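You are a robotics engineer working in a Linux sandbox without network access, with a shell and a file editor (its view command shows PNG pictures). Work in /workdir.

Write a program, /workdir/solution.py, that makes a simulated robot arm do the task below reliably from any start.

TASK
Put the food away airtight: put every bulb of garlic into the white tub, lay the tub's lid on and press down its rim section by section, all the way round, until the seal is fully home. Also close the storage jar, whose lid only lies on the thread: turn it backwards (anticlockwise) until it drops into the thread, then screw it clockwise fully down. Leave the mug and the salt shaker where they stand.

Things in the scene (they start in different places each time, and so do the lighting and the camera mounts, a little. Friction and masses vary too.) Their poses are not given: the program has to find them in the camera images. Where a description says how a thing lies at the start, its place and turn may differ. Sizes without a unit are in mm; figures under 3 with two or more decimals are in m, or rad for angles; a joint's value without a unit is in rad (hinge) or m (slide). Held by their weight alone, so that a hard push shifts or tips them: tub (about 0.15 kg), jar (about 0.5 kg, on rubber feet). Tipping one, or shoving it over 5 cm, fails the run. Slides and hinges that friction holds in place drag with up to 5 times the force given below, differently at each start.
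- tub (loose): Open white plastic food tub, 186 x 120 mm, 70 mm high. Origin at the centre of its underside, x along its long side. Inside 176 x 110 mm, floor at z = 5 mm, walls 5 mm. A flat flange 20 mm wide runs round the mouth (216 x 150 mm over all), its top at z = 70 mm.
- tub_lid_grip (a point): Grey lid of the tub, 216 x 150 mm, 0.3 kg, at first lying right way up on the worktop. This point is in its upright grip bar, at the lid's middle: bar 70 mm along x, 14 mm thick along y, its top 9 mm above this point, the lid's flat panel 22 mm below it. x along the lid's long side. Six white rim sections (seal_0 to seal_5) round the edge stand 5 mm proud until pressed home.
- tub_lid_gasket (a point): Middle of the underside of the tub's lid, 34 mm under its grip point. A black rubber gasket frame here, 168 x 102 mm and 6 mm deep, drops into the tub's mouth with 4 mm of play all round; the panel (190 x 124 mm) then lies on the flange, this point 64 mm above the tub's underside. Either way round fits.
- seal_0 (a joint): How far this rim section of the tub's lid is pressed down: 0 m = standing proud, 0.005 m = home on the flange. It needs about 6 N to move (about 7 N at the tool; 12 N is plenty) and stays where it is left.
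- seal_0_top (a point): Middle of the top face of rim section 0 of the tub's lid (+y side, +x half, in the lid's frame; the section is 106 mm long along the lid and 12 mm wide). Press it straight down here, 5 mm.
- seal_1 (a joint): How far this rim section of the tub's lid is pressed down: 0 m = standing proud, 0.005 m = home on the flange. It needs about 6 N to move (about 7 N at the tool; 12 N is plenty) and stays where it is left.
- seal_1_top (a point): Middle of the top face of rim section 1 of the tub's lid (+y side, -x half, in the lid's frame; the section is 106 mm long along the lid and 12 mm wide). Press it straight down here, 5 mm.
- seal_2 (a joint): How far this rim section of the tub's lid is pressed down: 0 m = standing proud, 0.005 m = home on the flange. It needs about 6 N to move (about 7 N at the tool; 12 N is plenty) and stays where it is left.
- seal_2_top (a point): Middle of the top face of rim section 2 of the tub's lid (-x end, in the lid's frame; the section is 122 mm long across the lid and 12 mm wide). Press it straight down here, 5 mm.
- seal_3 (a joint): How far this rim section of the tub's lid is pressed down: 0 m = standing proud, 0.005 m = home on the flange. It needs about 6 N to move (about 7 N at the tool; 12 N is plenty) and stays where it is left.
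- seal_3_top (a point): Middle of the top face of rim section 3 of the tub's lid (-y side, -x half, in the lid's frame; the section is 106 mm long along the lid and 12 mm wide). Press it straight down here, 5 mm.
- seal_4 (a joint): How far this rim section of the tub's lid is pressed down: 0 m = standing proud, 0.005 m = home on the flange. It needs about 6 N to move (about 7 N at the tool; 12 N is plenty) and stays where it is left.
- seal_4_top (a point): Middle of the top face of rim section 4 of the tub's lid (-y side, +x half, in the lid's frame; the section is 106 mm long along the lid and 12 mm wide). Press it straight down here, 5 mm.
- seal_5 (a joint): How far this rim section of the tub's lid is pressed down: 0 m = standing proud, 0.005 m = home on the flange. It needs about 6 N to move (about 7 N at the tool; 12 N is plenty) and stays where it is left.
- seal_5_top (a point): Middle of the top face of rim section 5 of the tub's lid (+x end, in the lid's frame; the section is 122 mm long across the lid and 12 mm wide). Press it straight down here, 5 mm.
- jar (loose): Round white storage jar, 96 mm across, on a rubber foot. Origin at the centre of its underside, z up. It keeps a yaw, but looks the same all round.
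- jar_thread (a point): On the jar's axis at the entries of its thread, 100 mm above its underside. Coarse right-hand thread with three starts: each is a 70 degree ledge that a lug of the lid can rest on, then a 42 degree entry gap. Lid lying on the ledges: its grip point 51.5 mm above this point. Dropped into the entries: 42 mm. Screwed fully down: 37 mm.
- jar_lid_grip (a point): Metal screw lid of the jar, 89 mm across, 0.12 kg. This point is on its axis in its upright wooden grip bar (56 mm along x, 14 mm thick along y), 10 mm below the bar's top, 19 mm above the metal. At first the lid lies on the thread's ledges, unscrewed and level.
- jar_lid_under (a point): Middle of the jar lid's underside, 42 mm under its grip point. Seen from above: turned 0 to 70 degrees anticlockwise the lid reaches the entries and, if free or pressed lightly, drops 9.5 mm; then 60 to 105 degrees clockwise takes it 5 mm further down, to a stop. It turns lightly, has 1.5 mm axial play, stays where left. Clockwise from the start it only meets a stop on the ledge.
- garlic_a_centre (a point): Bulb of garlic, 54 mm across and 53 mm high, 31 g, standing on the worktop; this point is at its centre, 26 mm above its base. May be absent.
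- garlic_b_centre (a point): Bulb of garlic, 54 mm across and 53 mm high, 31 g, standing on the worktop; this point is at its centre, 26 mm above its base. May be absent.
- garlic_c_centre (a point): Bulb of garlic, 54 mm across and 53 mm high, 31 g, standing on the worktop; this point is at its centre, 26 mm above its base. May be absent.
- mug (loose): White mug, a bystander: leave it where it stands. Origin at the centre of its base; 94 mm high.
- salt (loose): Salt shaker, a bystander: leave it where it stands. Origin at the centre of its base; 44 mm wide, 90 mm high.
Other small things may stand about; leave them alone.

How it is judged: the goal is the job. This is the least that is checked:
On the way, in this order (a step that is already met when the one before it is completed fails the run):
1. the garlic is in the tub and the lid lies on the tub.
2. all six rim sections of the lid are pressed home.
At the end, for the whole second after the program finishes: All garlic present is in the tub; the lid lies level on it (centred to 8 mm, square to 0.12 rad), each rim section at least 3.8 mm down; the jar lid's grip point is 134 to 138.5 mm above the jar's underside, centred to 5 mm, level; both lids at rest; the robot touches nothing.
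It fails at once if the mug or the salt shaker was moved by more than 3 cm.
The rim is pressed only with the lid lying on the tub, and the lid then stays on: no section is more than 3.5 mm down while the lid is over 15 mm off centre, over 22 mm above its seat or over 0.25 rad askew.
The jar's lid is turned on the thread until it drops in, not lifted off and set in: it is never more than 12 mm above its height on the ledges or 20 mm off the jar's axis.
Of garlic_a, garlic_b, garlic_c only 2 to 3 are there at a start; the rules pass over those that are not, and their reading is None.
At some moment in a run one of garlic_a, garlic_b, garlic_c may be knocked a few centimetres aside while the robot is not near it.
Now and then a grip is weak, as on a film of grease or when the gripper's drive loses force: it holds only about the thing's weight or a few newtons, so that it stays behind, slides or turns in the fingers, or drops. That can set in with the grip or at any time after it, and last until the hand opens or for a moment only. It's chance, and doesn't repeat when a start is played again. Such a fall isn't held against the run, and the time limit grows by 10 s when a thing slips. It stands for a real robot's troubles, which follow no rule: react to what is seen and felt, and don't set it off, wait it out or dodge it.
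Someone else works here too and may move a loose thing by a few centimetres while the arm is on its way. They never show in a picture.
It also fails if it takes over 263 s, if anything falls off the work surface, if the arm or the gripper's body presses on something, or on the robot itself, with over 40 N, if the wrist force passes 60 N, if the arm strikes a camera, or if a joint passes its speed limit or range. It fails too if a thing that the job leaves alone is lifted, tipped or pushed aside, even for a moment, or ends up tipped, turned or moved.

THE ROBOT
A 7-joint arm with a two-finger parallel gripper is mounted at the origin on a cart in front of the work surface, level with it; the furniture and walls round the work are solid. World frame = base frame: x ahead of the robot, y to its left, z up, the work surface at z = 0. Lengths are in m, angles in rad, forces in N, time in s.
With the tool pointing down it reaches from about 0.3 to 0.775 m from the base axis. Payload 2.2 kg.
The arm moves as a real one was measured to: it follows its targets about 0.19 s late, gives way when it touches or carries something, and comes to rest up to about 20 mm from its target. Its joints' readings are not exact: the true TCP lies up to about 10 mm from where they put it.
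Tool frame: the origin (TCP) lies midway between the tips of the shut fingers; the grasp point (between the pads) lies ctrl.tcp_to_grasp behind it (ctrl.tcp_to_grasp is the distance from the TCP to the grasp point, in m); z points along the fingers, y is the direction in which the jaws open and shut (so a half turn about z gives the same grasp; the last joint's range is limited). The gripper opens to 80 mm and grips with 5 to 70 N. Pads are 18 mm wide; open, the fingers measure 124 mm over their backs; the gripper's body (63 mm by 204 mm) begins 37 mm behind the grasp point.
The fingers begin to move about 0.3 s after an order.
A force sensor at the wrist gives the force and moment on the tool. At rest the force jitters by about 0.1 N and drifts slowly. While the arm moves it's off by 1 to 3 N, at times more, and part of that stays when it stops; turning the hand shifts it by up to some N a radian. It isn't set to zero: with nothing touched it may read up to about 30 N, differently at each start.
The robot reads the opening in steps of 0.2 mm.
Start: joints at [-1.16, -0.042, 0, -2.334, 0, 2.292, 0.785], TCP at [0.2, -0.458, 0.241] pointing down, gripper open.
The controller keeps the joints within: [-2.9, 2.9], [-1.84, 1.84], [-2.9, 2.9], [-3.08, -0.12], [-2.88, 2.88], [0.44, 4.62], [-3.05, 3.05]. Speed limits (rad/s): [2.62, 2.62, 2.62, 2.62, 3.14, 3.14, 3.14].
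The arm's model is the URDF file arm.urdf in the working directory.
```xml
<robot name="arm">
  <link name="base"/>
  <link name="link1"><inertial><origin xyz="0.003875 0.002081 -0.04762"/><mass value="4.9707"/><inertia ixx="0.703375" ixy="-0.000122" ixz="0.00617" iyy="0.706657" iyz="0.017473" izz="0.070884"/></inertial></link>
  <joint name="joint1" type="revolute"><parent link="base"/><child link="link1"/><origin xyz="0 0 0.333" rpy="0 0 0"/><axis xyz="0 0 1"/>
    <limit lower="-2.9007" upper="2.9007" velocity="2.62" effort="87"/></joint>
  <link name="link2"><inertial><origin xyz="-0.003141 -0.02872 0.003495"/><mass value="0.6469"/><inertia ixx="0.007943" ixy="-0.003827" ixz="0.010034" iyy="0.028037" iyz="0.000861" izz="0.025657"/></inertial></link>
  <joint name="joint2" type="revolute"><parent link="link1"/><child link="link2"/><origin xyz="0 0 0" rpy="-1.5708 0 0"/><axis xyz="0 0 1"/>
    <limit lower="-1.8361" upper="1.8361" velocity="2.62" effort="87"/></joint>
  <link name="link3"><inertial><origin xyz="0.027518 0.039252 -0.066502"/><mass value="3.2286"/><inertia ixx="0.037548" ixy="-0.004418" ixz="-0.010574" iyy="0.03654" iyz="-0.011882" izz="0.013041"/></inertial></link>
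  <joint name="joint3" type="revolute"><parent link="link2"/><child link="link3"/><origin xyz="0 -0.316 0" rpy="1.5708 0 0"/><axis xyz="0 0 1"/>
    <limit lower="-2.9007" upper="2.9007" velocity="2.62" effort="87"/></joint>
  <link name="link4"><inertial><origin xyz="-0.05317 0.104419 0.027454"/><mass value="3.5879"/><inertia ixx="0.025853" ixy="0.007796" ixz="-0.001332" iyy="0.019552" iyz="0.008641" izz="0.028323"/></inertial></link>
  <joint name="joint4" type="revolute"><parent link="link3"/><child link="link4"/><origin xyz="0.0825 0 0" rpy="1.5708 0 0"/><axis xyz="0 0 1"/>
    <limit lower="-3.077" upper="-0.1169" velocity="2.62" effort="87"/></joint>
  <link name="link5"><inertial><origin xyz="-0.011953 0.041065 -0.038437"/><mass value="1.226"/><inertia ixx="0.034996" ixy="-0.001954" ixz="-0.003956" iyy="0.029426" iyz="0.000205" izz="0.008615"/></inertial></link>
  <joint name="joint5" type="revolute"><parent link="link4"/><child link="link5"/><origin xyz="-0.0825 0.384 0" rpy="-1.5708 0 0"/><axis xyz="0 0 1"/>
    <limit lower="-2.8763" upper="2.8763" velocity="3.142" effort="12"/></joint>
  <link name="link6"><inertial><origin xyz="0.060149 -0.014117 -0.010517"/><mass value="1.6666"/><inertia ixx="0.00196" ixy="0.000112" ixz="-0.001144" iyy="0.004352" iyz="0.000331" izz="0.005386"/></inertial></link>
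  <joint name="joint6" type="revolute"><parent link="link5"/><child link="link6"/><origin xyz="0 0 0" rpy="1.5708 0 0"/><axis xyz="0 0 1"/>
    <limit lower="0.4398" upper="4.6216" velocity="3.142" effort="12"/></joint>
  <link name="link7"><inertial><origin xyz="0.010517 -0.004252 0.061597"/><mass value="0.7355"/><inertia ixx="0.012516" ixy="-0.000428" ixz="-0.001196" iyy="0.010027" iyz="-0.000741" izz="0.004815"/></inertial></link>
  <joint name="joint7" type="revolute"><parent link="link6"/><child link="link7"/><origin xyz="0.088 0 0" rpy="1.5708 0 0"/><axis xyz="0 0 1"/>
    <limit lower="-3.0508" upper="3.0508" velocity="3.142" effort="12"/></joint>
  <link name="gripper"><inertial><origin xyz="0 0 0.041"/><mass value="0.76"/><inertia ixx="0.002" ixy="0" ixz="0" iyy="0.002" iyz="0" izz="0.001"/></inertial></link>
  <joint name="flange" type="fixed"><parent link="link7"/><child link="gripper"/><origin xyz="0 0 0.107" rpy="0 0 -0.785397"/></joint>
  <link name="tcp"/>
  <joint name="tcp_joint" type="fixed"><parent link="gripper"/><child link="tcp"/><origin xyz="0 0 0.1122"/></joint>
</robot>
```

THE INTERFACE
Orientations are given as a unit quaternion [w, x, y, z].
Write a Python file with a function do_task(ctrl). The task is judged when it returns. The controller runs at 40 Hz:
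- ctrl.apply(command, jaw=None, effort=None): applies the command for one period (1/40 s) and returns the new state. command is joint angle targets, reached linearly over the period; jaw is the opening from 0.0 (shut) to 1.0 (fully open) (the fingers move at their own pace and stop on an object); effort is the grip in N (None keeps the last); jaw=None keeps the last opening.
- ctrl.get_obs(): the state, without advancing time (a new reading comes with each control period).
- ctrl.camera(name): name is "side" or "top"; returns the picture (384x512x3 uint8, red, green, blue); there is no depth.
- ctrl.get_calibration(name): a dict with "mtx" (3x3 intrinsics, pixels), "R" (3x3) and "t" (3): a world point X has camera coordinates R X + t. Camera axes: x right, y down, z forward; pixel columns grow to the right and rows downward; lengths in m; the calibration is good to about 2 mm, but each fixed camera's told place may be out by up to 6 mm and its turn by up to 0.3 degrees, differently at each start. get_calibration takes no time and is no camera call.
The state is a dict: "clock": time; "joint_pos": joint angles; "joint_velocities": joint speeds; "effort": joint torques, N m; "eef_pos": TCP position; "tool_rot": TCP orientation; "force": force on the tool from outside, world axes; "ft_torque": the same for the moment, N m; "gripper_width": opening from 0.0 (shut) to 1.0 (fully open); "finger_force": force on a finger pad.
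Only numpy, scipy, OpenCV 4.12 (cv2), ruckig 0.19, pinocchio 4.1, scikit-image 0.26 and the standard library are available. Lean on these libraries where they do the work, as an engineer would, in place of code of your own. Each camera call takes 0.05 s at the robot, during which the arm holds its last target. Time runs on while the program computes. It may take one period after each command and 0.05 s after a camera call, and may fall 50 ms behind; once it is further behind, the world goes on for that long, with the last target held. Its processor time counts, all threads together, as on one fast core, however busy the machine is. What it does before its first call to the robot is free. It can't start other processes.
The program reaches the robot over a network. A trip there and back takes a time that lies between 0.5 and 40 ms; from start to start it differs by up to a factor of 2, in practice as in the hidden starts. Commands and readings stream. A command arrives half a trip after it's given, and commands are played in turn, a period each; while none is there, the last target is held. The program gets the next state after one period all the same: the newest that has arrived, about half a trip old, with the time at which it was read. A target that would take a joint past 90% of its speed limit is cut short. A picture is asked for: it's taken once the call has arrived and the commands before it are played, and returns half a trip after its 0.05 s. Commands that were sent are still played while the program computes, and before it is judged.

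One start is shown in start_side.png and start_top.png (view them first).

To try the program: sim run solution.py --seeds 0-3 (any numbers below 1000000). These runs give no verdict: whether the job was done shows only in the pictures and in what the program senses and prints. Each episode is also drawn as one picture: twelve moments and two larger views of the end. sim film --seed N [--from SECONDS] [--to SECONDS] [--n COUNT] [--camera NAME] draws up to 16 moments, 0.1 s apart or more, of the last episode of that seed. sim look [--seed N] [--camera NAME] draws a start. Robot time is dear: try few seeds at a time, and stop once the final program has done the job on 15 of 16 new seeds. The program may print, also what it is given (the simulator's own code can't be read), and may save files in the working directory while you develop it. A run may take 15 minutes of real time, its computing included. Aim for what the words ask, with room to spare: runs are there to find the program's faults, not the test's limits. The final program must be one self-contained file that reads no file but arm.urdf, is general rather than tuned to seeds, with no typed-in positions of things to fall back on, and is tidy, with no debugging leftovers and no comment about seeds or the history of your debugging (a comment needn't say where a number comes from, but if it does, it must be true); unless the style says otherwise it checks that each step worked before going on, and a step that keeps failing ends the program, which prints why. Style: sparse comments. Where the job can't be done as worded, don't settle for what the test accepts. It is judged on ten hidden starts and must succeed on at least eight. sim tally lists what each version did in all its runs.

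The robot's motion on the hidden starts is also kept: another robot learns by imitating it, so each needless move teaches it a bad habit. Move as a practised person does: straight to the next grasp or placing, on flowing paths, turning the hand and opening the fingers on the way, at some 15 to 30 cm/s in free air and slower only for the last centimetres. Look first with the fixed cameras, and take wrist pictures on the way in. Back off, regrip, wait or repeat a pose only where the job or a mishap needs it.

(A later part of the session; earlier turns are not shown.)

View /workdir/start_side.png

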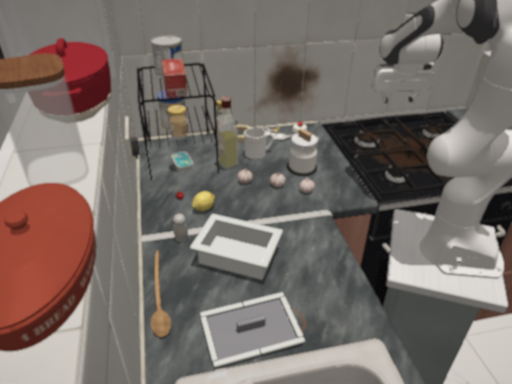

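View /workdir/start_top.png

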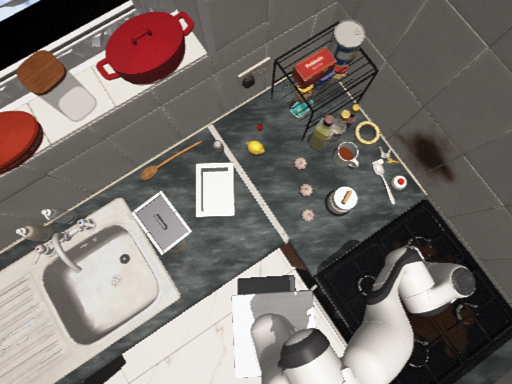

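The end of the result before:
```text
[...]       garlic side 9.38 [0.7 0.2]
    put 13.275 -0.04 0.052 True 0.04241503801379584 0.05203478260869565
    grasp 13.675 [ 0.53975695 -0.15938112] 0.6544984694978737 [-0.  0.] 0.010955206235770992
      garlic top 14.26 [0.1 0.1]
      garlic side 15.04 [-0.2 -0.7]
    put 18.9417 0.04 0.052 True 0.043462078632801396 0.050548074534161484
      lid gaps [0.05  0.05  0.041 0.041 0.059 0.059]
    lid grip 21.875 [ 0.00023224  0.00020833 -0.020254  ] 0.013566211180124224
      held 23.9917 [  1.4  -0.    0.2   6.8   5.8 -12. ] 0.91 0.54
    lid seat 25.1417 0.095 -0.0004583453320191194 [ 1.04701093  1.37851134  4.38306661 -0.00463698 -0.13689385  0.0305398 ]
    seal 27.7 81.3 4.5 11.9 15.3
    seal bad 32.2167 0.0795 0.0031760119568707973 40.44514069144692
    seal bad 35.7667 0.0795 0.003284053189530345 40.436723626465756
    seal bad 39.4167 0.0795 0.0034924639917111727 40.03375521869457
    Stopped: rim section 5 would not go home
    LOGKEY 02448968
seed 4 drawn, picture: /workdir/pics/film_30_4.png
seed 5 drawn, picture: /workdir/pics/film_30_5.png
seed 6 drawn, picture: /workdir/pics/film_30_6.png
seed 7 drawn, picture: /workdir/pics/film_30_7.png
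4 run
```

```bash
cd /workdir; python show.py 4 30.2 35.3 2 | cut -c1-200; echo;  python show.py 7 26.3 29.6 2; echo; python show.py 5 30.1 34.6 3
```

```text
30.24 [498.4  81.5  84.7] e [-0.1 -0.1 -0.8] yaw -0.171 -0.169 tilt [0.5 0.0] F [0.4 1.1 3.3] M [13.9 -0.5  1.1] w34.6 ff0 push None
30.29 [498.6  81.5  87.0] e [ 0.0 -0.1 -1.0] yaw -0.171 -0.169 tilt [0.5 0.0] F [-0.2  1.2  2.7] M [13.0  0.2  1.3] w34.8 ff0 push None
30.34 [498.8  81.5  91.0] e [ 0.2 -0.0 -1.1] yaw -0.171 -0.169 tilt [0.6 0.0] F [-0.1  1.9  2.4] M [13.3  0.8  1.8] w34.9 ff0 push None
30.39 [499.1  81.6  96.7] e [ 0.5  0.0 -0.7] yaw -0.171 -0.169 tilt [1.1 0.1] F [0.4 1.1 2.5] M [13.3 -0.4  1.2] w34.9 ff0 push None
30.44 [499.4  81.6 103.1] e [ 0.8  0.1 -0.0] yaw -0.171 -0.169 tilt [1.9 0.3] F [0.7 0.5 3.3] M [13.7 -0.8  1.2] w34.9 ff0 push None
30.49 [499.6  81.6 109.5] e [0.9 0.3 0.8] yaw -0.171 -0.169 tilt [2.7 0.4] F [0.7 2.4 4.6] M [15.8  0.1  1.7] w34.9 ff0 push None
30.54 [499.9  81.2 115.3] e [0.7 0.8 1.6] yaw -0.170 -0.169 tilt [3.6 0.5] F [-0.8  0.9  4.7] M [20.4  4.6  1.7] w34.9 ff0 push None
30.59 [500.7  79.5 119.6] e [0.3 1.5 2.4] yaw -0.169 -0.169 tilt [4.1 0.6] F [0.0 1.6 6.0] M [23.6  5.3  1.9] w34.9 ff0 push None
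30.64 [502.3  76.1 122.1] e [-0.2  2.0  3.0] yaw -0.169 -0.169 tilt [4.4 0.6] F [-0.5  2.3  5.2] M [25.2  7.9  0.9] w34.9 ff0 push None
30.69 [505.0  70.7 122.8] e [-0.5  2.3  2.9] yaw -0.169 -0.169 tilt [4.2 0.5] F [-1.4  2.7  4.7] M [24.9  6.4  1.1] w33.5 ff0 push None
30.74 [508.5  63.4 122.5] e [-0.9  2.2  2.5] yaw -0.169 -0.169 tilt [3.6 0.4] F [-0.1  2.2  5.7] M [22.1  4.6  0.8] w29.5 ff0 push None
30.79 [512.8  54.7 121.9] e [-1.0  1.8  1.9] yaw -0.169 -0.169 tilt [2.9 0.3] F [-0.0  0.6  6.0] M [16.8  3.4  1.9] w25.1 ff0 push None
30.84 [517.4  45.3 121.4] e [-1.0  1.1  1.4] yaw -0.170 -0.169 tilt [2.3 0.2] F [-0.8  1.6  5.4] M [13.0  0.9  1.2] w20.3 ff0 push None
30.89 [522.3  35.8 121.1] e [-0.9  0.3  1.1] yaw -0.170 -0.169 tilt [2.1 0.1] F [ 0.2 -0.8  4.7] M [ 9.2 -0.6  1.2] w15.2 ff0 push None
30.94 [526.9  26.9 120.9] e [-0.6 -0.4  0.9] yaw -0.170 -0.169 tilt [2.0 0.0] F [ 1.7 -0.5  4.2] M [ 5.3 -2.7  1.3] w10.4 ff0 push None
31.07 [536.0  10.0 118.8] e [ 0.8 -2.7  2.3] yaw -0.170 -0.169 tilt [ 2.0 -0.0] F [ 1.1 -0.1 -0.8] M [-8.3 -8.2  0.7] w0.9 ff0 push None
31.12 [537.7   6.7 116.3] e [ 1.1 -3.5  3.2] yaw -0.169 -0.169 tilt [-0.2 -0.1] F [ 0.9 -0.4 -0.3] M [-9.3 -5.2  0.0] w0.4 ff0 push None
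31.18 [538.5   5.1 112.8] e [ 0.9 -3.2  4.1] yaw -0.170 -0.169 tilt [-2.4 -0.1] F [ 0.7 -0.9  1.6] M [-13.9  -3.2   2.0] w0.4 ff0 push None
31.23 [538.8   5.3 107.1] e [ 1.0 -2.5  5.0] yaw -0.169 -0.169 tilt [-1.3 -0.1] F [ 0.2 -0.5  0.3] M [-3.8 -1.2 -0.7] w0.4 ff0 push None
31.27 [538.8   6.2  99.6] e [ 0.9 -1.6  4.8] yaw -0.168 -0.169 tilt [-1.0 -0.1] F [ 0.2 -0.5  0.5] M [-0.3 -3.0  0.7] w0.4 ff0 push None
31.32 [538.4   7.2  91.2] e [ 0.5 -0.6  3.8] yaw -0.167 -0.169 tilt [-0.9 -0.1] F [-0.2  0.1 -0.1] M [ 1.8 -1.1 -0.1] w0.4 ff0 push None
31.38 [537.8   7.9  82.8] e [-0.0  0.2  2.3] yaw -0.166 -0.169 tilt [-1.4 -0.1] F [-2.0  0.4  2.3] M [-6.4 18.5 -0.2] w0.4 ff3 push None
31.43 [537.9   8.0  77.3] e [0.1 0.3 2.8] yaw -0.166 -0.169 tilt [ 0.5 -0.1] F [-21.0  -4.8  63.4] M [-150.5  461.5  -12.6] w0.6 ff39 push None
31.48 [538.9   7.9  77.9] e [1.0 0.1 7.5] yaw -0.166 -0.169 tilt [ 3.8 -0.2] F [-0.0  0.5  1.4] M [-6.8 12.0  4.2] w0.4 ff1 push None
31.52 [539.0   7.9  78.0] e [ 1.1  0.1 -4.9] yaw -0.166 -0.169 tilt [ 4.3 -0.2] F [-0.4  0.1  0.0] M [-1.1  8.7  1.1] w0.4 ff0 push None
31.57 [539.4   7.9  78.3] e [ 1.6  0.1 -5.2] yaw -0.166 -0.169 tilt [ 5.2 -0.2] F [-0.0 -0.2 -1.2] M [-2.2 -0.1  0.0] w0.4 ff0 push None
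31.62 [539.8   7.9  79.0] e [ 2.0  0.1 -6.2] yaw -0.166 -0.169 tilt [ 6.5 -0.2] F [ 0.3  0.3 -1.9] M [ 2.6 -9.7  0.5] w0.4 ff0 push None
31.68 [539.2   7.9  81.6] e [ 1.3  0.1 -7.0] yaw -0.166 -0.169 tilt [ 2.8 -0.2] F [-1.1  1.1 -1.6] M [-1.2  3.5  1.8] w0.4 ff0 push None
31.73 [538.7   7.9  87.1] e [ 0.9  0.1 -6.3] yaw -0.166 -0.169 tilt [-0.6 -0.3] F [-0.7  0.8 -2.0] M [ 0.2  0.7 -0.2] w0.4 ff0 push None
31.77 [538.7   7.9  94.6] e [ 0.9  0.1 -4.5] yaw -0.166 -0.169 tilt [-1.8 -0.3] F [-0.4  0.6 -2.0] M [ 1.6  0.2 -0.4] w0.4 ff0 push None
31.91 [539.0   7.9 115.5] e [1.2 0.1 1.9] yaw -0.166 -0.169 tilt [ 1.3 -0.2] F [ 0.5 -0.2  0.4] M [-0.8 -2.3 -0.3] w0.4 ff0 push None
31.96 [538.8   7.9 121.2] e [0.9 0.1 5.1] yaw -0.166 -0.169 tilt [ 2.2 -0.2] F [ 1.4 -0.9  1.0] M [-0.4  0.0  0.1] w0.4 ff0 push None
32.01 [538.4   7.9 125.2] e [0.6 0.1 6.6] yaw -0.166 -0.169 tilt [ 3.1 -0.2] F [ 1.5 -0.5  3.0] M [ 0.3  2.4 -0.2] w0.4 ff0 push None
32.06 [538.1   7.9 126.2] e [0.2 0.1 7.4] yaw -0.166 -0.169 tilt [ 4.2 -0.2] F [ 1.1 -0.6  3.1] M [-4.1 -4.1  2.0] w0.4 ff0 push None
32.11 [537.5   7.8 123.6] e [-0.4  0.1  6.7] yaw -0.166 -0.169 tilt [ 3.2 -0.2] F [ 0.7 -0.8  2.5] M [-0.9  1.3  1.1] w0.4 ff0 push None
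32.16 [537.0   7.8 118.3] e [-0.9  0.1  5.1] yaw -0.166 -0.169 tilt [ 1.5 -0.2] F [0.2 0.9 0.8] M [-0.1  5.5 -0.5] w0.4 ff0 push None
32.21 [536.6   7.8 111.4] e [-1.3  0.1  3.1] yaw -0.166 -0.169 tilt [-0.5 -0.2] F [ 1.1 -0.4  1.6] M [-0.8 -1.0  0.2] w0.4 ff0 push None
32.26 [536.2   7.8 103.7] e [-1.6  0.0  0.8] yaw -0.166 -0.169 tilt [-2.3 -0.3] F [ 0.5 -0.5  1.3] M [ 0.6  1.1 -0.3] w0.4 ff0 push None
32.31 [536.0   7.8  96.4] e [-1.9  0.0 -1.1] yaw -0.166 -0.169 tilt [-3.9 -0.3] F [ 1.2 -0.6 -0.0] M [-0.9  1.4  0.0] w0.4 ff0 push None
32.36 [536.0   7.8  90.3] e [-1.9  0.0 -2.5] yaw -0.166 -0.169 tilt [-4.8 -0.3] F [ 1.4 -0.5  0.2] M [-0.2  0.6 -0.3] w0.4 ff0 push None
32.41 [536.2   7.8  86.0] e [-1.6  0.0 -3.3] yaw -0.166 -0.169 tilt [-5.1 -0.3] F [ 1.0 -0.2 -0.5] M [ 0.4  0.7 -0.1] w0.4 ff0 push None
32.46 [536.7   7.8  83.8] e [-1.2  0.1 -3.3] yaw -0.166 -0.169 tilt [-4.8 -0.3] F [ 0.6 -0.3 -0.4] M [-0.4  0.9 -0.0] w0.4 ff0 push None
32.51 [537.2   7.8  83.4] e [-0.6  0.1 -2.4] yaw -0.166 -0.169 tilt [-3.7 -0.3] F [ 0.3 -0.4  0.4] M [0.8 0.1 0.1] w0.4 ff0 push None
32.56 [537.7   7.9  83.7] e [-0.1  0.1 -1.0] yaw -0.166 -0.169 tilt [-2.3 -0.3] F [ 0.5 -0.7  1.2] M [ 0.7 -0.7 -0.3] w0.4 ff0 push None
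32.61 [538.1   7.9  83.8] e [0.2 0.1 0.3] yaw -0.166 -0.169 tilt [-0.9 -0.3] F [ 0.5 -0.6  1.2] M [ 0.2 -2.2  0.3] w0.4 ff0 push None
32.66 [538.2   7.9  83.8] e [0.4 0.1 1.3] yaw -0.166 -0.169 tilt [-0.3 -0.3] F [ 0.7 -0.2  1.1] M [ 1.1  1.0 -0.5] w0.4 ff0 push None
32.71 [538.3   7.9  83.5] e [0.4 0.1 2.1] yaw -0.166 -0.169 tilt [ 0.2 -0.3] F [ 0.8 -0.3  1.6] M [-0.2  0.1 -0.4] w0.4 ff0 push None
32.76 [538.3   7.9  82.7] e [0.4 0.1 2.5] yaw -0.166 -0.169 tilt [ 0.4 -0.3] F [ 0.9 -0.0  1.7] M [0.3 0.6 0.1] w0.4 ff0 push None
32.81 [538.2   7.9  81.6] e [0.4 0.1 2.5] yaw -0.166 -0.169 tilt [ 0.3 -0.3] F [ 0.6 -0.3  1.5] M [ 0.3  0.6 -0.6] w0.4 ff0 push None
32.86 [538.1   7.9  80.2] e [0.2 0.1 2.2] yaw -0.166 -0.169 tilt [ 0.1 -0.3] F [ 0.2 -0.3  1.1] M [-0.2  0.7  0.3] w0.4 ff0 push None
32.91 [537.9   7.9  78.6] e [0.0 0.1 1.6] yaw -0.166 -0.169 tilt [-0.3 -0.3] F [ 0.3 -0.8  1.1] M [-0.3  0.3  0.3] w0.4 ff0 push None
32.96 [538.0   7.8  77.7] e [0.1 0.0 1.8] yaw -0.166 -0.169 tilt [ 0.3 -0.3] F [-2.9 -0.5  8.7] M [12.9 67.0 -4.1] w0.4 ff3 push 4.5
33.01 [538.2   7.8  77.8] e [0.3 0.0 3.0] yaw -0.166 -0.169 tilt [ 0.9 -0.2] F [-1.6 -0.1  6.4] M [10.7 53.9 -1.0] w0.4 ff3 push 4.5
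33.06 [538.2   7.8  77.8] e [0.3 0.0 0.8] yaw -0.166 -0.169 tilt [ 1.0 -0.2] F [-1.0  0.0  5.5] M [ 9.3 42.6 -1.1] w0.4 ff2 push 4.5
33.11 [538.0   7.8  77.8] e [0.2 0.0 0.1] yaw -0.166 -0.169 tilt [ 0.6 -0.2] F [ 1.8 -0.4  3.2] M [  0.7 -23.9  -0.1] w0.4 ff1 push 5.0
33.16 [538.0   7.8  77.8] e [0.2 0.0 0.1] yaw -0.166 -0.169 tilt [ 0.6 -0.2] F [ 1.9 -0.2  3.1] M [ -3.2 -21.9   0.4] w0.4 ff1 push 5.9
33.21 [538.0   7.8  77.8] e [ 0.2  0.0 -0.0] yaw -0.166 -0.169 tilt [ 0.6 -0.2] F [ 1.7 -0.2  3.0] M [ -3.4 -21.5   0.8] w0.4 ff1 push 6.8
33.26 [538.0   7.8  77.7] e [ 0.1  0.0 -0.1] yaw -0.166 -0.169 tilt [ 0.4 -0.3] F [ 1.5 -0.5  6.4] M [ -4.4 -18.2   1.0] w0.4 ff3 push 7.7
33.31 [538.0   7.8  77.7] e [ 0.1  0.0 -0.2] yaw -0.166 -0.169 tilt [ 0.3 -0.3] F [ 1.5 -0.4  7.1] M [ -4.0 -14.1   0.8] w0.4 ff3 push 8.6
33.36 [537.9   7.8  77.6] e [ 0.1  0.0 -0.2] yaw -0.166 -0.169 tilt [ 0.3 -0.3] F [ 1.3 -0.4  8.5] M [-3.6 -9.4  0.6] w0.4 ff4 push 9.4
33.41 [537.9   7.8  77.6] e [ 0.1  0.0 -0.1] yaw -0.166 -0.169 tilt [ 0.2 -0.3] F [ 0.9 -0.5  9.8] M [-4.3 -4.1  0.2] w0.4 ff4 push 10.3
33.46 [537.9   7.8  77.5] e [ 0.0  0.0 -0.1] yaw -0.166 -0.169 tilt [ 0.1 -0.3] F [ 0.7 -0.3 10.7] M [-4.2  1.1 -0.3] w0.4 ff5 push 11.2
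33.51 [537.9   7.8  77.5] e [ 0.0  0.0 -0.1] yaw -0.166 -0.169 tilt [ 0.0 -0.3] F [ 0.5 -0.3 11.9] M [-4.1  5.9  0.5] w0.4 ff5 push 12.1
33.56 [537.9   7.8  77.5] e [ 0.0  0.0 -0.1] yaw -0.166 -0.169 tilt [-0.0 -0.3] F [ 0.4 -0.4 12.8] M [-4.7 10.0  0.2] w0.4 ff6 push 13.0
33.61 [537.9   7.8  77.4] e [-0.0  0.0 -0.1] yaw -0.166 -0.169 tilt [-0.1 -0.3] F [-0.1 -0.4 13.9] M [-4.7 16.3 -0.3] w0.4 ff6 push 13.9
33.66 [537.8   7.8  77.4] e [-0.0  0.0 -0.1] yaw -0.166 -0.169 tilt [-0.1 -0.3] F [-0.1 -0.3 15.0] M [-5.3 20.8 -0.2] w0.4 ff7 push 14.8
33.71 [537.8   7.8  77.4] e [-0.0  0.0 -0.1] yaw -0.167 -0.169 tilt [-0.2 -0.3] F [-0.4 -0.5 15.9] M [-6.4 25.9  0.5] w0.4 ff7 push 15.7
33.76 [537.8   7.8  77.4] e [-0.0  0.0 -0.1] yaw -0.167 -0.169 tilt [-0.2 -0.3] F [-0.5 -0.5 16.7] M [-7.1 29.1 -0.2] w0.4 ff8 push 16.6
33.81 [537.8   7.8  77.3] e [-0.1  0.0 -0.1] yaw -0.167 -0.169 tilt [-0.3 -0.3] F [-0.3 -0.4 17.6] M [-8.4 24.3  0.2] w0.4 ff8 push 17.5
33.86 [537.8   7.8  77.3] e [-0.1  0.0 -0.1] yaw -0.167 -0.169 tilt [-0.4 -0.3] F [-0.2 -0.4 18.5] M [-10.9  26.3   0.1] w0.4 ff9 push 18.4
33.91 [537.7   7.8  77.3] e [-0.1  0.0 -0.1] yaw -0.167 -0.169 tilt [-0.4 -0.3] F [-0.5 -0.7 19.5] M [-11.5  29.6  -0.1] w0.4 ff9 push 19.3
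33.96 [537.7   7.8  77.2] e [-0.1  0.0 -0.1] yaw -0.167 -0.169 tilt [-0.5 -0.3] F [-0.6 -0.8 20.6] M [-14.3  31.9   0.2] w0.4 ff10 push 20.2
34.01 [537.7   7.8  77.2] e [-0.2  0.0 -0.1] yaw -0.167 -0.169 tilt [-0.6 -0.3] F [-0.7 -0.9 21.9] M [-15.2  36.2   0.9] w0.4 ff10 push 21.1
34.06 [537.7   7.8  77.2] e [-0.2  0.0 -0.1] yaw -0.167 -0.169 tilt [-0.6 -0.3] F [-0.5 -0.8 22.6] M [-17.9  31.4   0.6] w0.4 ff11 push 22.0
34.11 [537.7   7.8  77.1] e [-0.2  0.0 -0.1] yaw -0.167 -0.169 tilt [-0.7 -0.3] F [-0.2 -1.0 22.8] M [-18.0  26.8   1.1] w0.4 ff11 push 22.9
34.16 [537.6   7.8  77.1] e [-0.2  0.0 -0.1] yaw -0.167 -0.169 tilt [-0.8 -0.3] F [ 0.2 -1.0 23.3] M [-20.0  17.6   0.9] w0.4 ff11 push 23.8
34.21 [537.6   7.8  77.1] e [-0.3  0.0 -0.1] yaw -0.167 -0.169 tilt [-0.8 -0.3] F [-0.3 -1.1 24.7] M [-21.4  25.5   0.9] w0.4 ff12 push 24.7
34.26 [537.6   7.8  77.0] e [-0.3  0.0 -0.1] yaw -0.167 -0.169 tilt [-0.9 -0.3] F [-0.7 -1.1 26.7] M [-23.2  37.6   1.0] w0.4 ff13 push 25.6
34.31 [537.6   7.8  77.0] e [-0.3 -0.0 -0.1] yaw -0.167 -0.169 tilt [-1.0 -0.3] F [-1.0 -1.0 28.2] M [-21.5  46.4   0.6] w0.4 ff14 push 26.5
34.36 [537.6   7.8  77.0] e [-0.3 -0.0 -0.1] yaw -0.167 -0.169 tilt [-1.0 -0.3] F [-1.3 -0.9 28.8] M [-22.1  49.9   0.6] w0.4 ff14 push 27.4
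34.41 [537.5   7.8  77.0] e [-0.3 -0.0 -0.1] yaw -0.167 -0.169 tilt [-1.1 -0.3] F [-0.8 -1.3 29.0] M [-23.0  35.5   0.2] w0.4 ff14 push 28.3
34.46 [537.5   7.8  76.9] e [-0.4 -0.0 -0.1] yaw -0.167 -0.169 tilt [-1.2 -0.3] F [-0.1 -1.1 29.1] M [-24.1  25.1   1.8] w0.4 ff14 push 29.2
34.51 [537.5   7.8  76.9] e [-0.4 -0.0 -0.0] yaw -0.167 -0.169 tilt [-1.2 -0.3] F [ 0.2 -1.2 29.3] M [-24.3  17.7   0.8] w0.4 ff14 push 30.1
34.56 [537.4   7.7  76.9] e [-0.4 -0.0 -0.1] yaw -0.167 -0.169 tilt [-1.3 -0.3] F [-0.3 -1.3 31.5] M [-26.5  29.5   0.6] w0.4 ff15 push 31.0
34.61 [537.4   7.7  76.8] e [-0.4 -0.1 -0.1] yaw -0.167 -0.169 tilt [-1.4 -0.3] F [-0.9 -1.2 33.6] M [-26.1  44.2   0.6] w0.4 ff16 push 31.9
34.66 [537.4   7.6  76.8] e [-0.5 -0.1 -0.1] yaw -0.167 -0.169 tilt [-1.5 -0.3] F [-1.4 -1.3 34.9] M [-25.6  55.0   1.5] w0.4 ff17 push 32.8
34.71 [537.4   7.6  76.7] e [-0.5 -0.2 -0.1] yaw -0.167 -0.169 tilt [-1.5 -0.3] F [-1.5 -1.3 35.5] M [-24.5  56.8   0.9] w0.4 ff17 push 33.7
34.76 [537.4   7.6  76.7] e [-0.5 -0.2 -0.1] yaw -0.167 -0.169 tilt [-1.6 -0.3] F [-0.9 -1.3 35.4] M [-26.0  45.5   0.9] w0.4 ff17 push 34.6
34.81 [537.3   7.6  76.7] e [-0.5 -0.2 -0.0] yaw -0.167 -0.169 tilt [-1.6 -0.3] F [-0.4 -1.4 35.7] M [-28.3  36.1   0.4] w0.4 ff17 push 35.5
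34.86 [537.3   7.6  76.7] e [-0.6 -0.2 -0.0] yaw -0.167 -0.169 tilt [-1.6 -0.3] F [-0.1 -1.3 35.6] M [-29.6  29.0   1.4] w0.4 ff17 push 36.4
34.91 [537.3   7.6  76.6] e [-0.6 -0.2 -0.1] yaw -0.167 -0.169 tilt [-1.7 -0.3] F [-0.8 -1.6 37.7] M [-33.7  38.9   1.0] w0.4 ff18 push 37.3
34.96 [537.3   7.6  76.6] e [-0.6 -0.2 -0.1] yaw -0.167 -0.169 tilt [-1.8 -0.3] F [-1.1 -1.7 39.7] M [-35.5  53.6   1.2] w0.4 ff19 push 38.2
35.01 [537.2   7.5  76.5] e [-0.6 -0.3 -0.1] yaw -0.167 -0.169 tilt [-1.9 -0.3] F [-1.8 -1.8 41.4] M [-34.4  67.4   1.2] w0.4 ff20 push 39.2
35.06 [537.2   7.4  76.5] e [-0.6 -0.4 -0.1] yaw -0.167 -0.169 tilt [-2.0 -0.3] F [-2.1 -1.6 42.0] M [-32.2  71.7   1.2] w0.4 ff20 push 40.1
35.11 [537.2   7.4  76.5] e [-0.7 -0.4 -0.1] yaw -0.167 -0.169 tilt [-2.1 -0.3] F [-1.4 -1.7 42.0] M [-33.9  58.1   1.7] w0.4 ff21 push None
35.16 [537.2   7.4  76.5] e [-0.7 -0.4 -0.1] yaw -0.168 -0.169 tilt [-2.1 -0.3] F [-0.9 -1.4 42.3] M [-34.7  49.3   1.1] w0.4 ff21 push None
35.21 [537.8   7.4  77.4] e [-0.0 -0.4  0.8] yaw -0.167 -0.169 tilt [-0.2 -0.2] F [ 0.2  1.5 14.4] M [45.0 15.8 -0.7] w0.4 ff7 push None
35.26 [538.3   7.9  78.2] e [0.4 0.1 1.0] yaw -0.167 -0.169 tilt [1.5 0.1] F [0.7 0.3 0.6] M [1.7 4.7 1.6] w0.4 ff0 push None

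26.32 [472.2  52.2 121.2] e [-0.7  0.7  1.2] yaw -0.115 -0.113 tilt [3.3 0.3] F [-0.5  1.5  3.7] M [16.2 -0.5 -1.1] w24.2 ff0 push None
26.37 [477.9  43.2 120.8] e [-0.5  0.1  0.8] yaw -0.115 -0.113 tilt [2.7 0.2] F [0.2 1.5 3.9] M [12.7 -2.6 -1.2] w19.3 ff0 push None
26.42 [483.8  34.2 120.6] e [-0.3 -0.4  0.6] yaw -0.116 -0.113 tilt [2.4 0.1] F [-0.2  1.2  3.5] M [ 9.6 -4.5 -1.4] w14.5 ff0 push None
26.47 [489.3  25.8 120.5] e [-0.1 -0.9  0.5] yaw -0.116 -0.113 tilt [2.3 0.1] F [0.9 0.7 2.5] M [ 5.4 -7.4 -0.6] w9.5 ff0 push None
26.60 [500.1   9.7 118.1] e [ 1.0 -2.4  1.6] yaw -0.115 -0.113 tilt [ 2.0 -0.0] F [ 1.1 -1.3  1.5] M [-9.2 -8.8  0.8] w0.7 ff0 push None
26.65 [502.1   6.3 115.5] e [ 1.2 -3.1  2.4] yaw -0.115 -0.113 tilt [-0.8 -0.1] F [ 1.1 -1.5  1.3] M [-9.0 -6.2  0.3] w0.4 ff0 push None
26.70 [503.1   4.8 111.6] e [ 0.8 -2.6  2.9] yaw -0.115 -0.113 tilt [-2.7 -0.1] F [ 0.9 -1.7  1.6] M [-10.0  -6.5  -0.2] w0.4 ff0 push None
26.75 [503.5   4.9 105.6] e [ 0.8 -1.9  3.5] yaw -0.115 -0.113 tilt [-1.4 -0.1] F [ 0.4 -0.7  1.2] M [-2.0 -1.7 -1.0] w0.4 ff0 push None
26.80 [503.4   5.6  97.9] e [ 0.7 -1.0  3.1] yaw -0.114 -0.113 tilt [-0.9 -0.1] F [-0.8  0.7  0.2] M [ 0.1 -3.4  0.3] w0.4 ff0 push None
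26.85 [503.0   6.3  89.5] e [ 0.2 -0.3  2.2] yaw -0.112 -0.113 tilt [-0.8 -0.1] F [-0.3  0.8  0.5] M [1.2 0.6 0.3] w0.4 ff0 push None
26.90 [502.4   6.8  81.3] e [-0.4  0.2  0.9] yaw -0.111 -0.113 tilt [-1.4 -0.1] F [-1.1 -2.2 12.0] M [-54.4  31.7  -4.5] w0.4 ff8 push None
26.95 [502.8   6.9  76.7] e [-0.0  0.2  2.1] yaw -0.111 -0.113 tilt [ 1.3 -0.1] F [-20.4  -5.4  60.8] M [-146.3  462.9    7.1] w0.4 ff37 push 4.5
27.00 [504.1   6.7  77.3] e [1.3 0.1 6.9] yaw -0.111 -0.113 tilt [ 5.7 -0.1] F [ 0.5 -0.4  1.2] M [-2.6  6.0  1.4] w0.4 ff1 push 4.5
27.05 [504.1   6.8  77.3] e [ 1.3  0.1 -1.7] yaw -0.111 -0.113 tilt [ 5.5 -0.1] F [ 1.2 -0.3  1.1] M [  4.0 -11.0   1.1] w0.4 ff0 push 4.5
27.10 [503.9   6.7  77.3] e [1.1 0.1 0.2] yaw -0.111 -0.113 tilt [ 4.7 -0.1] F [ 1.3 -0.7  1.3] M [  0.1 -19.6  -0.3] w0.4 ff1 push 4.5
27.15 [503.8   6.7  77.2] e [ 1.0  0.1 -0.0] yaw -0.111 -0.113 tilt [ 4.4 -0.1] F [ 1.5 -0.6  1.7] M [ -0.5 -20.2   0.7] w0.4 ff1 push 5.4
27.20 [503.8   6.7  77.2] e [1.0 0.1 0.0] yaw -0.111 -0.113 tilt [ 4.3 -0.1] F [ 1.4 -0.6  1.7] M [ -2.9 -24.0   1.5] w0.4 ff1 push 6.3
27.25 [503.8   6.7  77.2] e [ 1.0  0.1 -0.0] yaw -0.111 -0.113 tilt [ 4.3 -0.1] F [ 1.6 -0.4  1.9] M [ -5.0 -23.0   0.8] w0.4 ff1 push 7.2
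27.30 [503.8   6.7  77.2] e [ 1.0  0.1 -0.1] yaw -0.111 -0.113 tilt [ 4.1 -0.1] F [ 1.7 -0.7  3.2] M [ -7.4 -25.8   0.9] w0.4 ff2 push 8.1
27.35 [503.7   6.7  77.1] e [ 1.0  0.1 -0.1] yaw -0.111 -0.113 tilt [ 4.0 -0.1] F [ 1.6 -0.5  4.6] M [ -8.5 -25.1   0.7] w0.4 ff2 push 9.0
27.40 [503.7   6.7  77.1] e [ 0.9  0.1 -0.1] yaw -0.111 -0.113 tilt [ 3.9 -0.1] F [ 1.5 -0.7  6.3] M [ -9.4 -20.8   0.8] w0.4 ff3 push 9.9
27.45 [503.7   6.7  77.0] e [ 0.9  0.1 -0.1] yaw -0.111 -0.113 tilt [ 3.8 -0.1] F [ 1.1 -0.6  7.8] M [ -9.3 -16.3   0.8] w0.4 ff4 push 10.8
27.50 [503.6   6.7  77.0] e [ 0.9  0.1 -0.1] yaw -0.111 -0.113 tilt [ 3.7 -0.1] F [ 0.8 -0.6  9.5] M [-11.4  -9.2   1.3] w0.4 ff5 push 11.7
27.55 [503.6   6.7  76.9] e [ 0.9  0.1 -0.1] yaw -0.111 -0.113 tilt [ 3.7 -0.1] F [ 0.7 -0.7 10.9] M [-11.2  -3.6   1.0] w0.4 ff6 push 12.6
27.60 [503.6   6.7  76.9] e [ 0.8  0.1 -0.1] yaw -0.111 -0.113 tilt [ 3.6 -0.1] F [ 0.2 -0.6 12.3] M [-12.5   3.6   0.4] w0.4 ff6 push 13.5
27.65 [503.6   6.7  76.8] e [ 0.8  0.1 -0.1] yaw -0.111 -0.113 tilt [ 3.5 -0.1] F [-0.1 -0.8 13.6] M [-13.0   9.0   0.5] w0.4 ff7 push 14.4
27.70 [503.6   6.7  76.8] e [ 0.8  0.1 -0.1] yaw -0.111 -0.113 tilt [ 3.3 -0.1] F [ 0.7 -0.8 14.3] M [-13.6  -4.7   1.0] w0.4 ff7 push 15.3
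27.75 [503.5   6.7  76.8] e [ 0.7  0.1 -0.1] yaw -0.111 -0.113 tilt [ 3.1 -0.1] F [ 1.2 -0.8 14.6] M [-14.9 -20.0   0.6] w0.4 ff8 push None
27.80 [503.5   6.7  76.7] e [ 0.7  0.1 -0.1] yaw -0.111 -0.113 tilt [ 3.0 -0.1] F [ 1.9 -0.8 15.3] M [-15.3 -27.1   1.0] w0.4 ff8 push None
27.85 [503.8   6.7  77.4] e [1.1 0.1 0.5] yaw -0.111 -0.113 tilt [ 3.9 -0.1] F [ 1.3 -0.5  0.4] M [ -1.3 -14.5   1.1] w0.4 ff0 push None
27.90 [503.4   6.7  77.8] e [0.6 0.1 0.3] yaw -0.111 -0.113 tilt [ 1.7 -0.1] F [ 0.4 -0.6 -0.8] M [0.9 1.1 0.0] w0.4 ff0 push None
27.95 [503.0   6.7  79.2] e [ 0.3  0.1 -0.1] yaw -0.111 -0.113 tilt [-0.4 -0.1] F [ 0.8 -1.1 -2.1] M [ 0.7 -0.3  0.8] w0.4 ff0 push None
28.00 [502.8   6.7  81.9] e [-0.0  0.0 -0.4] yaw -0.111 -0.113 tilt [-1.8 -0.2] F [ 0.2 -0.5 -1.3] M [-0.7  2.2  0.7] w0.4 ff0 push None
28.05 [503.0   6.9  85.6] e [-0.3 -0.3 -0.5] yaw -0.112 -0.113 tilt [-2.1 -0.2] F [-0.4 -0.3 -0.5] M [-4.0  3.3 -0.3] w0.4 ff0 push None
28.10 [503.9   7.7  89.7] e [-0.5 -0.8 -0.3] yaw -0.113 -0.113 tilt [-1.7 -0.2] F [-1.0 -1.1 -0.3] M [-8.3  6.5 -0.0] w0.4 ff0 push None
28.15 [506.1   9.9  93.6] e [-0.5 -1.2  0.0] yaw -0.113 -0.113 tilt [-0.8 -0.1] F [-1.4 -2.2 -1.0] M [-10.2   8.4  -0.0] w0.4 ff0 push None
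28.20 [509.8  13.8  96.5] e [-0.4 -1.5  0.5] yaw -0.114 -0.113 tilt [ 0.1 -0.1] F [-1.0 -1.5  0.0] M [-10.4   7.7   0.0] w0.4 ff0 push None
28.25 [514.8  19.4  98.1] e [-0.3 -1.4  0.9] yaw -0.114 -0.113 tilt [ 1.1 -0.1] F [-0.1  0.6  0.3] M [-8.4  5.1 -0.2] w0.4 ff0 push None
28.30 [520.6  26.4  98.6] e [-0.2 -1.0  1.1] yaw -0.114 -0.113 tilt [ 1.5 -0.1] F [1.6 0.9 0.4] M [-4.6  2.1  0.4] w0.4 ff0 push None
28.35 [526.9  34.2  98.6] e [-0.2 -0.5  1.1] yaw -0.113 -0.113 tilt [ 1.4 -0.0] F [ 1.0 -0.4 -0.2] M [-0.8  0.3  0.0] w0.4 ff0 push None
28.40 [533.3  42.1  98.4] e [-0.3  0.1  0.9] yaw -0.113 -0.113 tilt [ 1.1 -0.1] F [-0.3 -0.1  0.2] M [ 2.9 -2.0  0.3] w0.4 ff0 push None
28.45 [539.4  49.7  98.2] e [-0.3  0.6  0.7] yaw -0.113 -0.113 tilt [ 0.9 -0.1] F [-0.1  0.2 -0.9] M [ 5.7 -3.7 -0.2] w0.4 ff0 push None
28.58 [551.8  64.4  96.1] e [-0.2  1.3  0.2] yaw -0.113 -0.113 tilt [ 0.4 -0.1] F [-0.4  1.5 -0.4] M [ 5.1 -4.9 -0.1] w0.4 ff0 push None
28.63 [554.5  67.4  94.2] e [0.8 2.3 0.3] yaw -0.113 -0.113 tilt [-0.2 -0.2] F [-0.2  0.9 -1.3] M [ 6.1 -5.0  0.3] w0.4 ff0 push None
28.68 [556.1  69.0  91.7] e [0.8 1.9 0.0] yaw -0.113 -0.113 tilt [-1.7 -0.4] F [ 0.5  1.0 -0.5] M [ 7.9 -3.2  0.5] w0.4 ff0 push None
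28.73 [556.4  69.0  88.0] e [0.5 1.3 0.4] yaw -0.114 -0.113 tilt [-2.4 -0.5] F [0.6 0.1 0.6] M [ 1.9 -4.5 -1.2] w0.4 ff0 push None
28.78 [556.1  68.4  82.9] e [0.1 0.5 0.4] yaw -0.115 -0.113 tilt [-3.1 -0.6] F [ 0.0 -0.6  0.8] M [-1.5  2.0 -0.4] w0.4 ff1 push None
28.83 [556.5  68.2  78.8] e [0.5 0.4 2.1] yaw -0.115 -0.113 tilt [-0.6 -0.3] F [-3.6  0.6 12.3] M [-7.0 84.8 -0.5] w0.4 ff7 push None
28.88 [557.0  68.3  77.4] e [1.0 0.4 6.4] yaw -0.115 -0.113 tilt [2.4 0.1] F [-1.7 -1.4 10.3] M [-35.0  38.0  -1.8] w0.4 ff5 push None
28.93 [557.5  68.2  77.7] e [ 1.5  0.3 -5.2] yaw -0.115 -0.113 tilt [4.4 0.4] F [-1.4 -0.7  4.2] M [-8.9 33.4 -0.7] w0.4 ff2 push None
28.98 [557.8  68.2  78.0] e [ 1.8  0.4 -5.6] yaw -0.115 -0.113 tilt [5.1 0.5] F [-0.9 -0.8 -0.1] M [-2.3 13.5 -1.7] w0.4 ff0 push None
29.03 [558.0  68.2  78.9] e [ 1.9  0.4 -6.5] yaw -0.115 -0.113 tilt [5.7 0.5] F [ 1.3 -0.7 -1.4] M [  0.4 -23.6   0.8] w0.4 ff0 push None
29.08 [557.1  68.1  81.8] e [ 1.0  0.3 -6.9] yaw -0.115 -0.113 tilt [ 0.8 -0.1] F [ 0.2 -0.1 -1.0] M [-1.6  3.4 -0.1] w0.4 ff0 push None
29.13 [556.5  68.1  87.6] e [ 0.4  0.2 -6.0] yaw -0.115 -0.113 tilt [-2.6 -0.5] F [-0.5  0.0 -1.0] M [-1.4  1.8 -0.6] w0.4 ff0 push None
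29.18 [556.3  68.0  95.1] e [ 0.3  0.2 -4.1] yaw -0.115 -0.113 tilt [-3.9 -0.6] F [ 0.1 -0.6 -0.6] M [-1.6  1.1 -0.4] w0.4 ff0 push None
29.32 [556.3  68.0 115.3] e [0.3 0.2 1.7] yaw -0.115 -0.113 tilt [-0.6 -0.2] F [-0.3  0.1  2.3] M [-0.6  1.9  0.4] w0.4 ff0 push None
29.37 [556.1  68.0 120.7] e [0.1 0.2 4.5] yaw -0.115 -0.113 tilt [ 0.3 -0.1] F [ 0.0 -0.7  2.1] M [-0.2  1.5  0.2] w0.4 ff0 push None
29.42 [555.7  68.0 124.2] e [-0.3  0.1  5.5] yaw -0.115 -0.113 tilt [1.2 0.0] F [0.2 0.2 3.6] M [-1.4  5.5  0.2] w0.4 ff0 push None
29.47 [555.6  68.0 124.5] e [-0.4  0.1  5.7] yaw -0.115 -0.113 tilt [1.9 0.1] F [0.2 0.1 3.1] M [-0.8  3.6 -0.6] w0.4 ff0 push None
29.52 [555.2  67.9 121.5] e [-0.8  0.1  4.6] yaw -0.115 -0.113 tilt [ 0.7 -0.1] F [0.5 0.3 3.0] M [-0.3  5.2 -0.1] w0.4 ff0 push None
29.57 [555.0  67.9 116.0] e [-1.1  0.0  2.9] yaw -0.115 -0.113 tilt [-1.0 -0.3] F [ 0.1 -0.7  1.9] M [0.6 0.5 0.5] w0.4 ff0 push None

30.20 [592.3 115.0 113.8] e [-1.6 -0.3 -1.0] yaw 3.050 3.053 tilt [-5.6 -1.2] F [ 0.5 -0.1 -1.7] M [ -6.9  -9.7 -44.9] w13.6 ff60 push None
30.36 [590.6 115.6 105.7] e [-3.3  0.3 -1.7] yaw 3.050 3.053 tilt [-4.7 -1.0] F [ 0.6 -0.2 -2.2] M [ -8.6 -13.7 -44.1] w13.6 ff60 push None
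30.43 [590.5 115.7 102.8] e [-3.4  0.4 -2.4] yaw 3.051 3.054 tilt [-5.3 -1.1] F [-0.5  0.4 -1.5] M [ 5.0  5.8 -1.3] w13.6 ff60 push None
30.51 [591.8 115.6 102.7] e [-2.7  0.6 -2.3] yaw 3.052 3.055 tilt [-4.1 -0.9] F [-1.3  1.0 -0.7] M [10.1  8.7 -2.5] w13.6 ff60 push None
30.58 [595.0 114.6 103.5] e [-1.5  0.7 -1.0] yaw 3.054 3.056 tilt [-2.3 -0.5] F [0.2 1.3 0.7] M [ 7.8  6.6 -2.1] w13.6 ff60 push None
30.66 [598.3 113.0 102.9] e [-0.2  0.4  0.3] yaw 3.055 3.056 tilt [-0.2 -0.1] F [0.9 0.6 0.2] M [ 3.6 -6.1 -2.1] w13.6 ff60 push None
30.73 [599.3 111.9 101.0] e [ 0.1 -0.3  0.7] yaw 3.055 3.056 tilt [-1.3 -0.3] F [0.7 0.8 0.0] M [ 1.9 -0.0 -1.3] w13.6 ff60 push None
30.81 [598.9 111.7  98.7] e [-0.4 -0.6  0.6] yaw 3.055 3.056 tilt [-3.2 -0.7] F [0.0 0.8 0.3] M [ 7.6  5.7 -2.2] w13.6 ff60 push None
30.88 [598.6 111.7  96.0] e [-0.6 -0.6  0.3] yaw 3.055 3.056 tilt [-4.2 -0.9] F [-0.4  0.4  0.2] M [ 3.5  4.0 -1.5] w13.6 ff60 push None
30.96 [598.5 111.6  93.4] e [-0.7 -0.6 -0.2] yaw 3.055 3.056 tilt [-4.4 -0.9] F [-0.5  0.2 -0.3] M [ 2.5  2.9 -1.3] w13.6 ff60 push None
31.03 [598.5 111.6  90.7] e [-0.8 -0.6 -0.5] yaw 3.055 3.056 tilt [-4.1 -0.9] F [-0.0 -0.0 -0.2] M [ 3.8  2.7 -0.9] w13.6 ff60 push None
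31.11 [599.0 111.7  89.1] e [-0.3 -0.5  0.0] yaw 3.055 3.056 tilt [-1.8 -0.4] F [-1.6  0.4  3.5] M [-20.8  -4.6  -8.2] w13.6 ff60 push None
31.18 [599.7 111.9  89.1] e [ 0.5 -0.4  2.3] yaw 3.055 3.056 tilt [1.8 0.3] F [-0.8  0.1  2.8] M [-18.6  -3.3  -9.3] w13.6 ff60 push None
31.26 [600.0 111.9  89.0] e [ 0.7 -0.4  4.4] yaw 3.055 3.056 tilt [3.0 0.5] F [-1.4  0.2  3.1] M [-16.4  -0.2  -8.6] w13.6 ff60 push None
31.33 [600.2 111.9  88.2] e [ 0.9 -0.3  6.0] yaw 3.055 3.056 tilt [4.1 0.7] F [-1.4  0.6  5.3] M [-23.4  -1.8  -9.1] w13.6 ff60 push None
31.41 [600.6 112.0  87.7] e [ 1.4 -0.2  7.7] yaw 3.055 3.056 tilt [6.3 1.1] F [-2.3  1.0  7.5] M [-37.4   8.5 -13.0] w13.6 ff60 push 5.0
31.48 [600.8 112.1  87.9] e [ 1.6 -0.2 -0.1] yaw 3.055 3.056 tilt [7.0 1.2] F [-0.4 -0.1  6.0] M [-39.2 -27.2 -16.6] w13.6 ff60 push 5.0
31.56 [600.6 112.0  88.1] e [ 1.4 -0.3  0.4] yaw 3.055 3.056 tilt [6.0 1.0] F [ 0.5 -0.7  4.4] M [-51.2 -56.2  -3.3] w13.6 ff60 push 5.0
31.63 [600.6 112.0  88.1] e [ 1.4 -0.3  0.0] yaw 3.055 3.056 tilt [5.9 1.0] F [ 0.6 -0.4  4.3] M [-48.8 -55.8  -3.0] w13.6 ff60 push None
31.71 [600.6 112.0  88.1] e [ 1.4 -0.3  0.0] yaw 3.055 3.056 tilt [5.9 1.0] F [ 0.6 -0.5  4.4] M [-48.4 -53.9  -2.8] w13.6 ff60 push None
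31.78 [600.7 112.0  88.2] e [ 1.4 -0.3  0.1] yaw 3.055 3.056 tilt [6.1 1.0] F [ 0.3 -0.7  4.1] M [-45.4 -46.8  -3.8] w13.6 ff60 push None
31.86 [600.7 112.0  88.2] e [ 1.4 -0.3  0.2] yaw 3.055 3.056 tilt [6.2 1.0] F [ 0.6 -0.6  4.0] M [-45.2 -47.1  -4.3] w13.6 ff60 push None
31.93 [600.5 111.9  88.1] e [ 1.3 -0.3  0.1] yaw 3.055 3.056 tilt [5.5 0.9] F [0.5 0.7 2.9] M [ 6.9 -1.0 -4.0] w14.3 ff0 push None
32.01 [599.2 111.7  87.6] e [-0.1 -0.5 -0.5] yaw 3.055 3.056 tilt [-0.7 -0.3] F [-0.0 -0.1  2.8] M [ 4.2  6.5 -2.0] w19.7 ff0 push None
32.08 [598.5 111.6  87.3] e [-0.8 -0.7 -0.7] yaw 3.055 3.056 tilt [-3.7 -0.9] F [-0.5  0.1  2.4] M [ 3.7  6.5 -1.6] w26.8 ff0 push None
32.16 [598.5 111.6  87.4] e [-0.8 -0.7 -0.9] yaw 3.055 3.056 tilt [-3.8 -0.9] F [-0.2  0.2  2.1] M [ 5.3  7.3 -1.3] w32.9 ff0 push None
32.23 [598.7 111.6  88.9] e [-0.5 -0.6 -1.6] yaw 3.055 3.056 tilt [-2.9 -0.7] F [0.3 1.1 1.4] M [ 7.7  5.4 -1.2] w34.6 ff0 push None
32.31 [598.9 111.7  93.8] e [-0.3 -0.6 -2.2] yaw 3.055 3.056 tilt [-2.8 -0.7] F [0.5 1.6 1.9] M [ 7.4  5.8 -1.4] w34.9 ff0 push None
32.38 [599.2 111.7 101.7] e [-0.1 -0.5 -1.9] yaw 3.055 3.056 tilt [-2.3 -0.6] F [0.5 0.2 1.4] M [ 6.0  6.2 -2.4] w34.9 ff0 push None
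32.46 [599.5 111.6 110.3] e [-0.1 -0.1 -1.1] yaw 3.055 3.056 tilt [-1.3 -0.4] F [-0.4  1.6  3.4] M [11.0 11.3 -2.8] w34.9 ff0 push None
32.53 [601.2 109.8 117.1] e [-0.2  0.9 -0.0] yaw 3.057 3.056 tilt [-0.6 -0.2] F [-0.9  1.4  4.3] M [16.4 12.7 -1.8] w34.9 ff0 push None
32.61 [605.1 104.1 120.4] e [-0.2  1.5  0.8] yaw 3.058 3.056 tilt [-0.0 -0.1] F [-0.0  1.6  3.6] M [18.2 12.9 -2.5] w34.2 ff0 push None
32.68 [611.1  94.1 120.9] e [-0.4  1.3  0.9] yaw 3.058 3.056 tilt [-0.2 -0.2] F [-1.2  1.3  3.6] M [15.4 10.5 -2.4] w28.8 ff0 push None
32.76 [618.5  81.2 120.5] e [-0.5  0.3  0.5] yaw 3.057 3.056 tilt [-0.7 -0.2] F [0.9 0.3 0.6] M [ 6.9  7.9 -3.1] w21.7 ff0 push None
32.83 [626.3  67.6 120.1] e [-0.5 -0.9  0.1] yaw 3.056 3.056 tilt [-1.0 -0.3] F [ 1.5 -0.0  1.6] M [ 1.2  3.7 -2.1] w14.5 ff0 push None
32.99 [639.1  46.4 117.1] e [ 0.5 -3.3  0.6] yaw 3.056 3.056 tilt [-1.1 -0.2] F [-0.1 -0.6  1.8] M [-9.2 -4.9  0.1] w1.3 ff0 push None
33.07 [642.0  41.9 112.6] e [ 0.7 -3.6  1.1] yaw 3.056 3.056 tilt [-3.0 -0.4] F [-0.2 -1.9  2.2] M [-17.3   2.1   4.3] w0.4 ff0 push None
33.14 [642.6  41.7 104.1] e [ 0.4 -2.4  2.0] yaw 3.056 3.056 tilt [-3.3 -0.4] F [-0.7 -1.5  1.7] M [-8.7 -0.9  0.7] w0.4 ff0 push None
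33.22 [642.0  43.4  92.2] e [-0.3 -0.5  1.2] yaw 3.059 3.056 tilt [-4.2 -0.4] F [-0.6  0.0  1.1] M [ 0.2 -1.5  0.6] w0.4 ff0 push None
33.29 [641.5  44.7  80.5] e [-0.7  0.7  0.0] yaw 3.060 3.056 tilt [-3.7 -0.5] F [-3.9 -3.0 14.0] M [-61.1  74.9  -6.3] w0.4 ff8 push None
33.37 [642.5  44.5  78.6] e [0.2 0.5 6.4] yaw 3.060 3.056 tilt [-0.5 -0.5] F [-1.0 -0.2  3.2] M [ 5.9  8.1 -2.4] w0.4 ff1 push 4.5
33.44 [642.6  44.5  78.8] e [0.4 0.5 0.0] yaw 3.060 3.056 tilt [ 0.3 -0.5] F [-0.2 -0.2  2.5] M [  2.5 -12.5  -0.4] w0.4 ff0 push 4.5
33.52 [642.3  44.4  78.5] e [0.0 0.5 0.0] yaw 3.060 3.056 tilt [-0.8 -0.6] F [-0.0 -0.3  3.9] M [ -3.2 -15.0   1.9] w0.4 ff1 push 5.0
33.59 [642.3  44.4  78.5] e [ 0.0  0.5 -0.2] yaw 3.060 3.056 tilt [-0.8 -0.6] F [ 0.5 -0.2  4.6] M [ -5.5 -22.6   0.8] w0.4 ff2 push 6.3
33.67 [642.3  44.4  78.5] e [ 0.0  0.5 -0.0] yaw 3.060 3.056 tilt [-0.8 -0.6] F [ 0.1 -0.4  5.0] M [ -4.5 -17.8   0.5] w0.4 ff2 push 7.7
33.74 [642.2  44.4  78.4] e [-0.0  0.5 -0.2] yaw 3.060 3.056 tilt [-1.0 -0.6] F [ 0.0 -0.4  7.4] M [ -7.2 -11.8   0.5] w0.4 ff3 push 9.0
33.82 [642.2  44.4  78.3] e [-0.1  0.5 -0.2] yaw 3.060 3.056 tilt [-1.1 -0.6] F [-0.3 -0.5  9.4] M [-10.4  -6.6   0.4] w0.4 ff4 push 10.3
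33.89 [642.2  44.4  78.2] e [-0.1  0.4 -0.1] yaw 3.060 3.056 tilt [-1.3 -0.6] F [-0.5 -0.4 11.1] M [-9.5 -2.6  0.2] w0.4 ff5 push 11.7
33.97 [642.1  44.4  78.2] e [-0.1  0.4 -0.1] yaw 3.060 3.056 tilt [-1.4 -0.6] F [-0.8 -0.3 12.6] M [-10.2   4.2   0.2] w0.4 ff6 push 13.0
34.04 [642.1  44.4  78.1] e [-0.2  0.4 -0.1] yaw 3.060 3.056 tilt [-1.5 -0.6] F [-1.0 -0.4 14.3] M [-11.1  10.3   0.2] w0.4 ff7 push 14.4
34.12 [642.1  44.4  78.0] e [-0.2  0.4 -0.1] yaw 3.060 3.056 tilt [-1.6 -0.6] F [-1.0 -0.2 15.7] M [-10.9   5.6   0.3] w0.4 ff7 push 15.7
34.19 [642.0  44.4  78.0] e [-0.2  0.4 -0.1] yaw 3.060 3.056 tilt [-1.7 -0.6] F [-0.4 -0.2 16.7] M [-9.9 -2.5  1.0] w0.4 ff8 push 17.1
34.27 [642.0  44.3  77.9] e [-0.3  0.4 -0.1] yaw 3.060 3.056 tilt [-1.8 -0.6] F [-0.7 -0.1 18.2] M [-11.4   5.0  -0.0] w0.4 ff9 push 18.4
34.34 [642.0  44.3  77.8] e [-0.3  0.4 -0.1] yaw 3.060 3.056 tilt [-1.9 -0.6] F [-1.1 -0.2 20.3] M [-13.3  14.2   1.0] w0.4 ff10 push 19.8
34.42 [641.9  44.3  77.8] e [-0.3  0.3 -0.1] yaw 3.059 3.056 tilt [-2.0 -0.6] F [-1.2 -0.3 21.5] M [-13.4  14.1   0.3] w0.4 ff10 push 21.1
34.49 [641.9  44.2  77.7] e [-0.4  0.3 -0.1] yaw 3.059 3.056 tilt [-2.2 -0.7] F [-0.3 -0.3 22.1] M [-13.8  -3.4   0.6] w0.4 ff11 push 22.5
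34.57 [641.8  44.2  77.6] e [-0.4  0.2 -0.1] yaw 3.059 3.056 tilt [-2.3 -0.7] F [-0.6 -0.3 24.0] M [-16.3   4.1   0.9] w0.4 ff11 push 23.8
```

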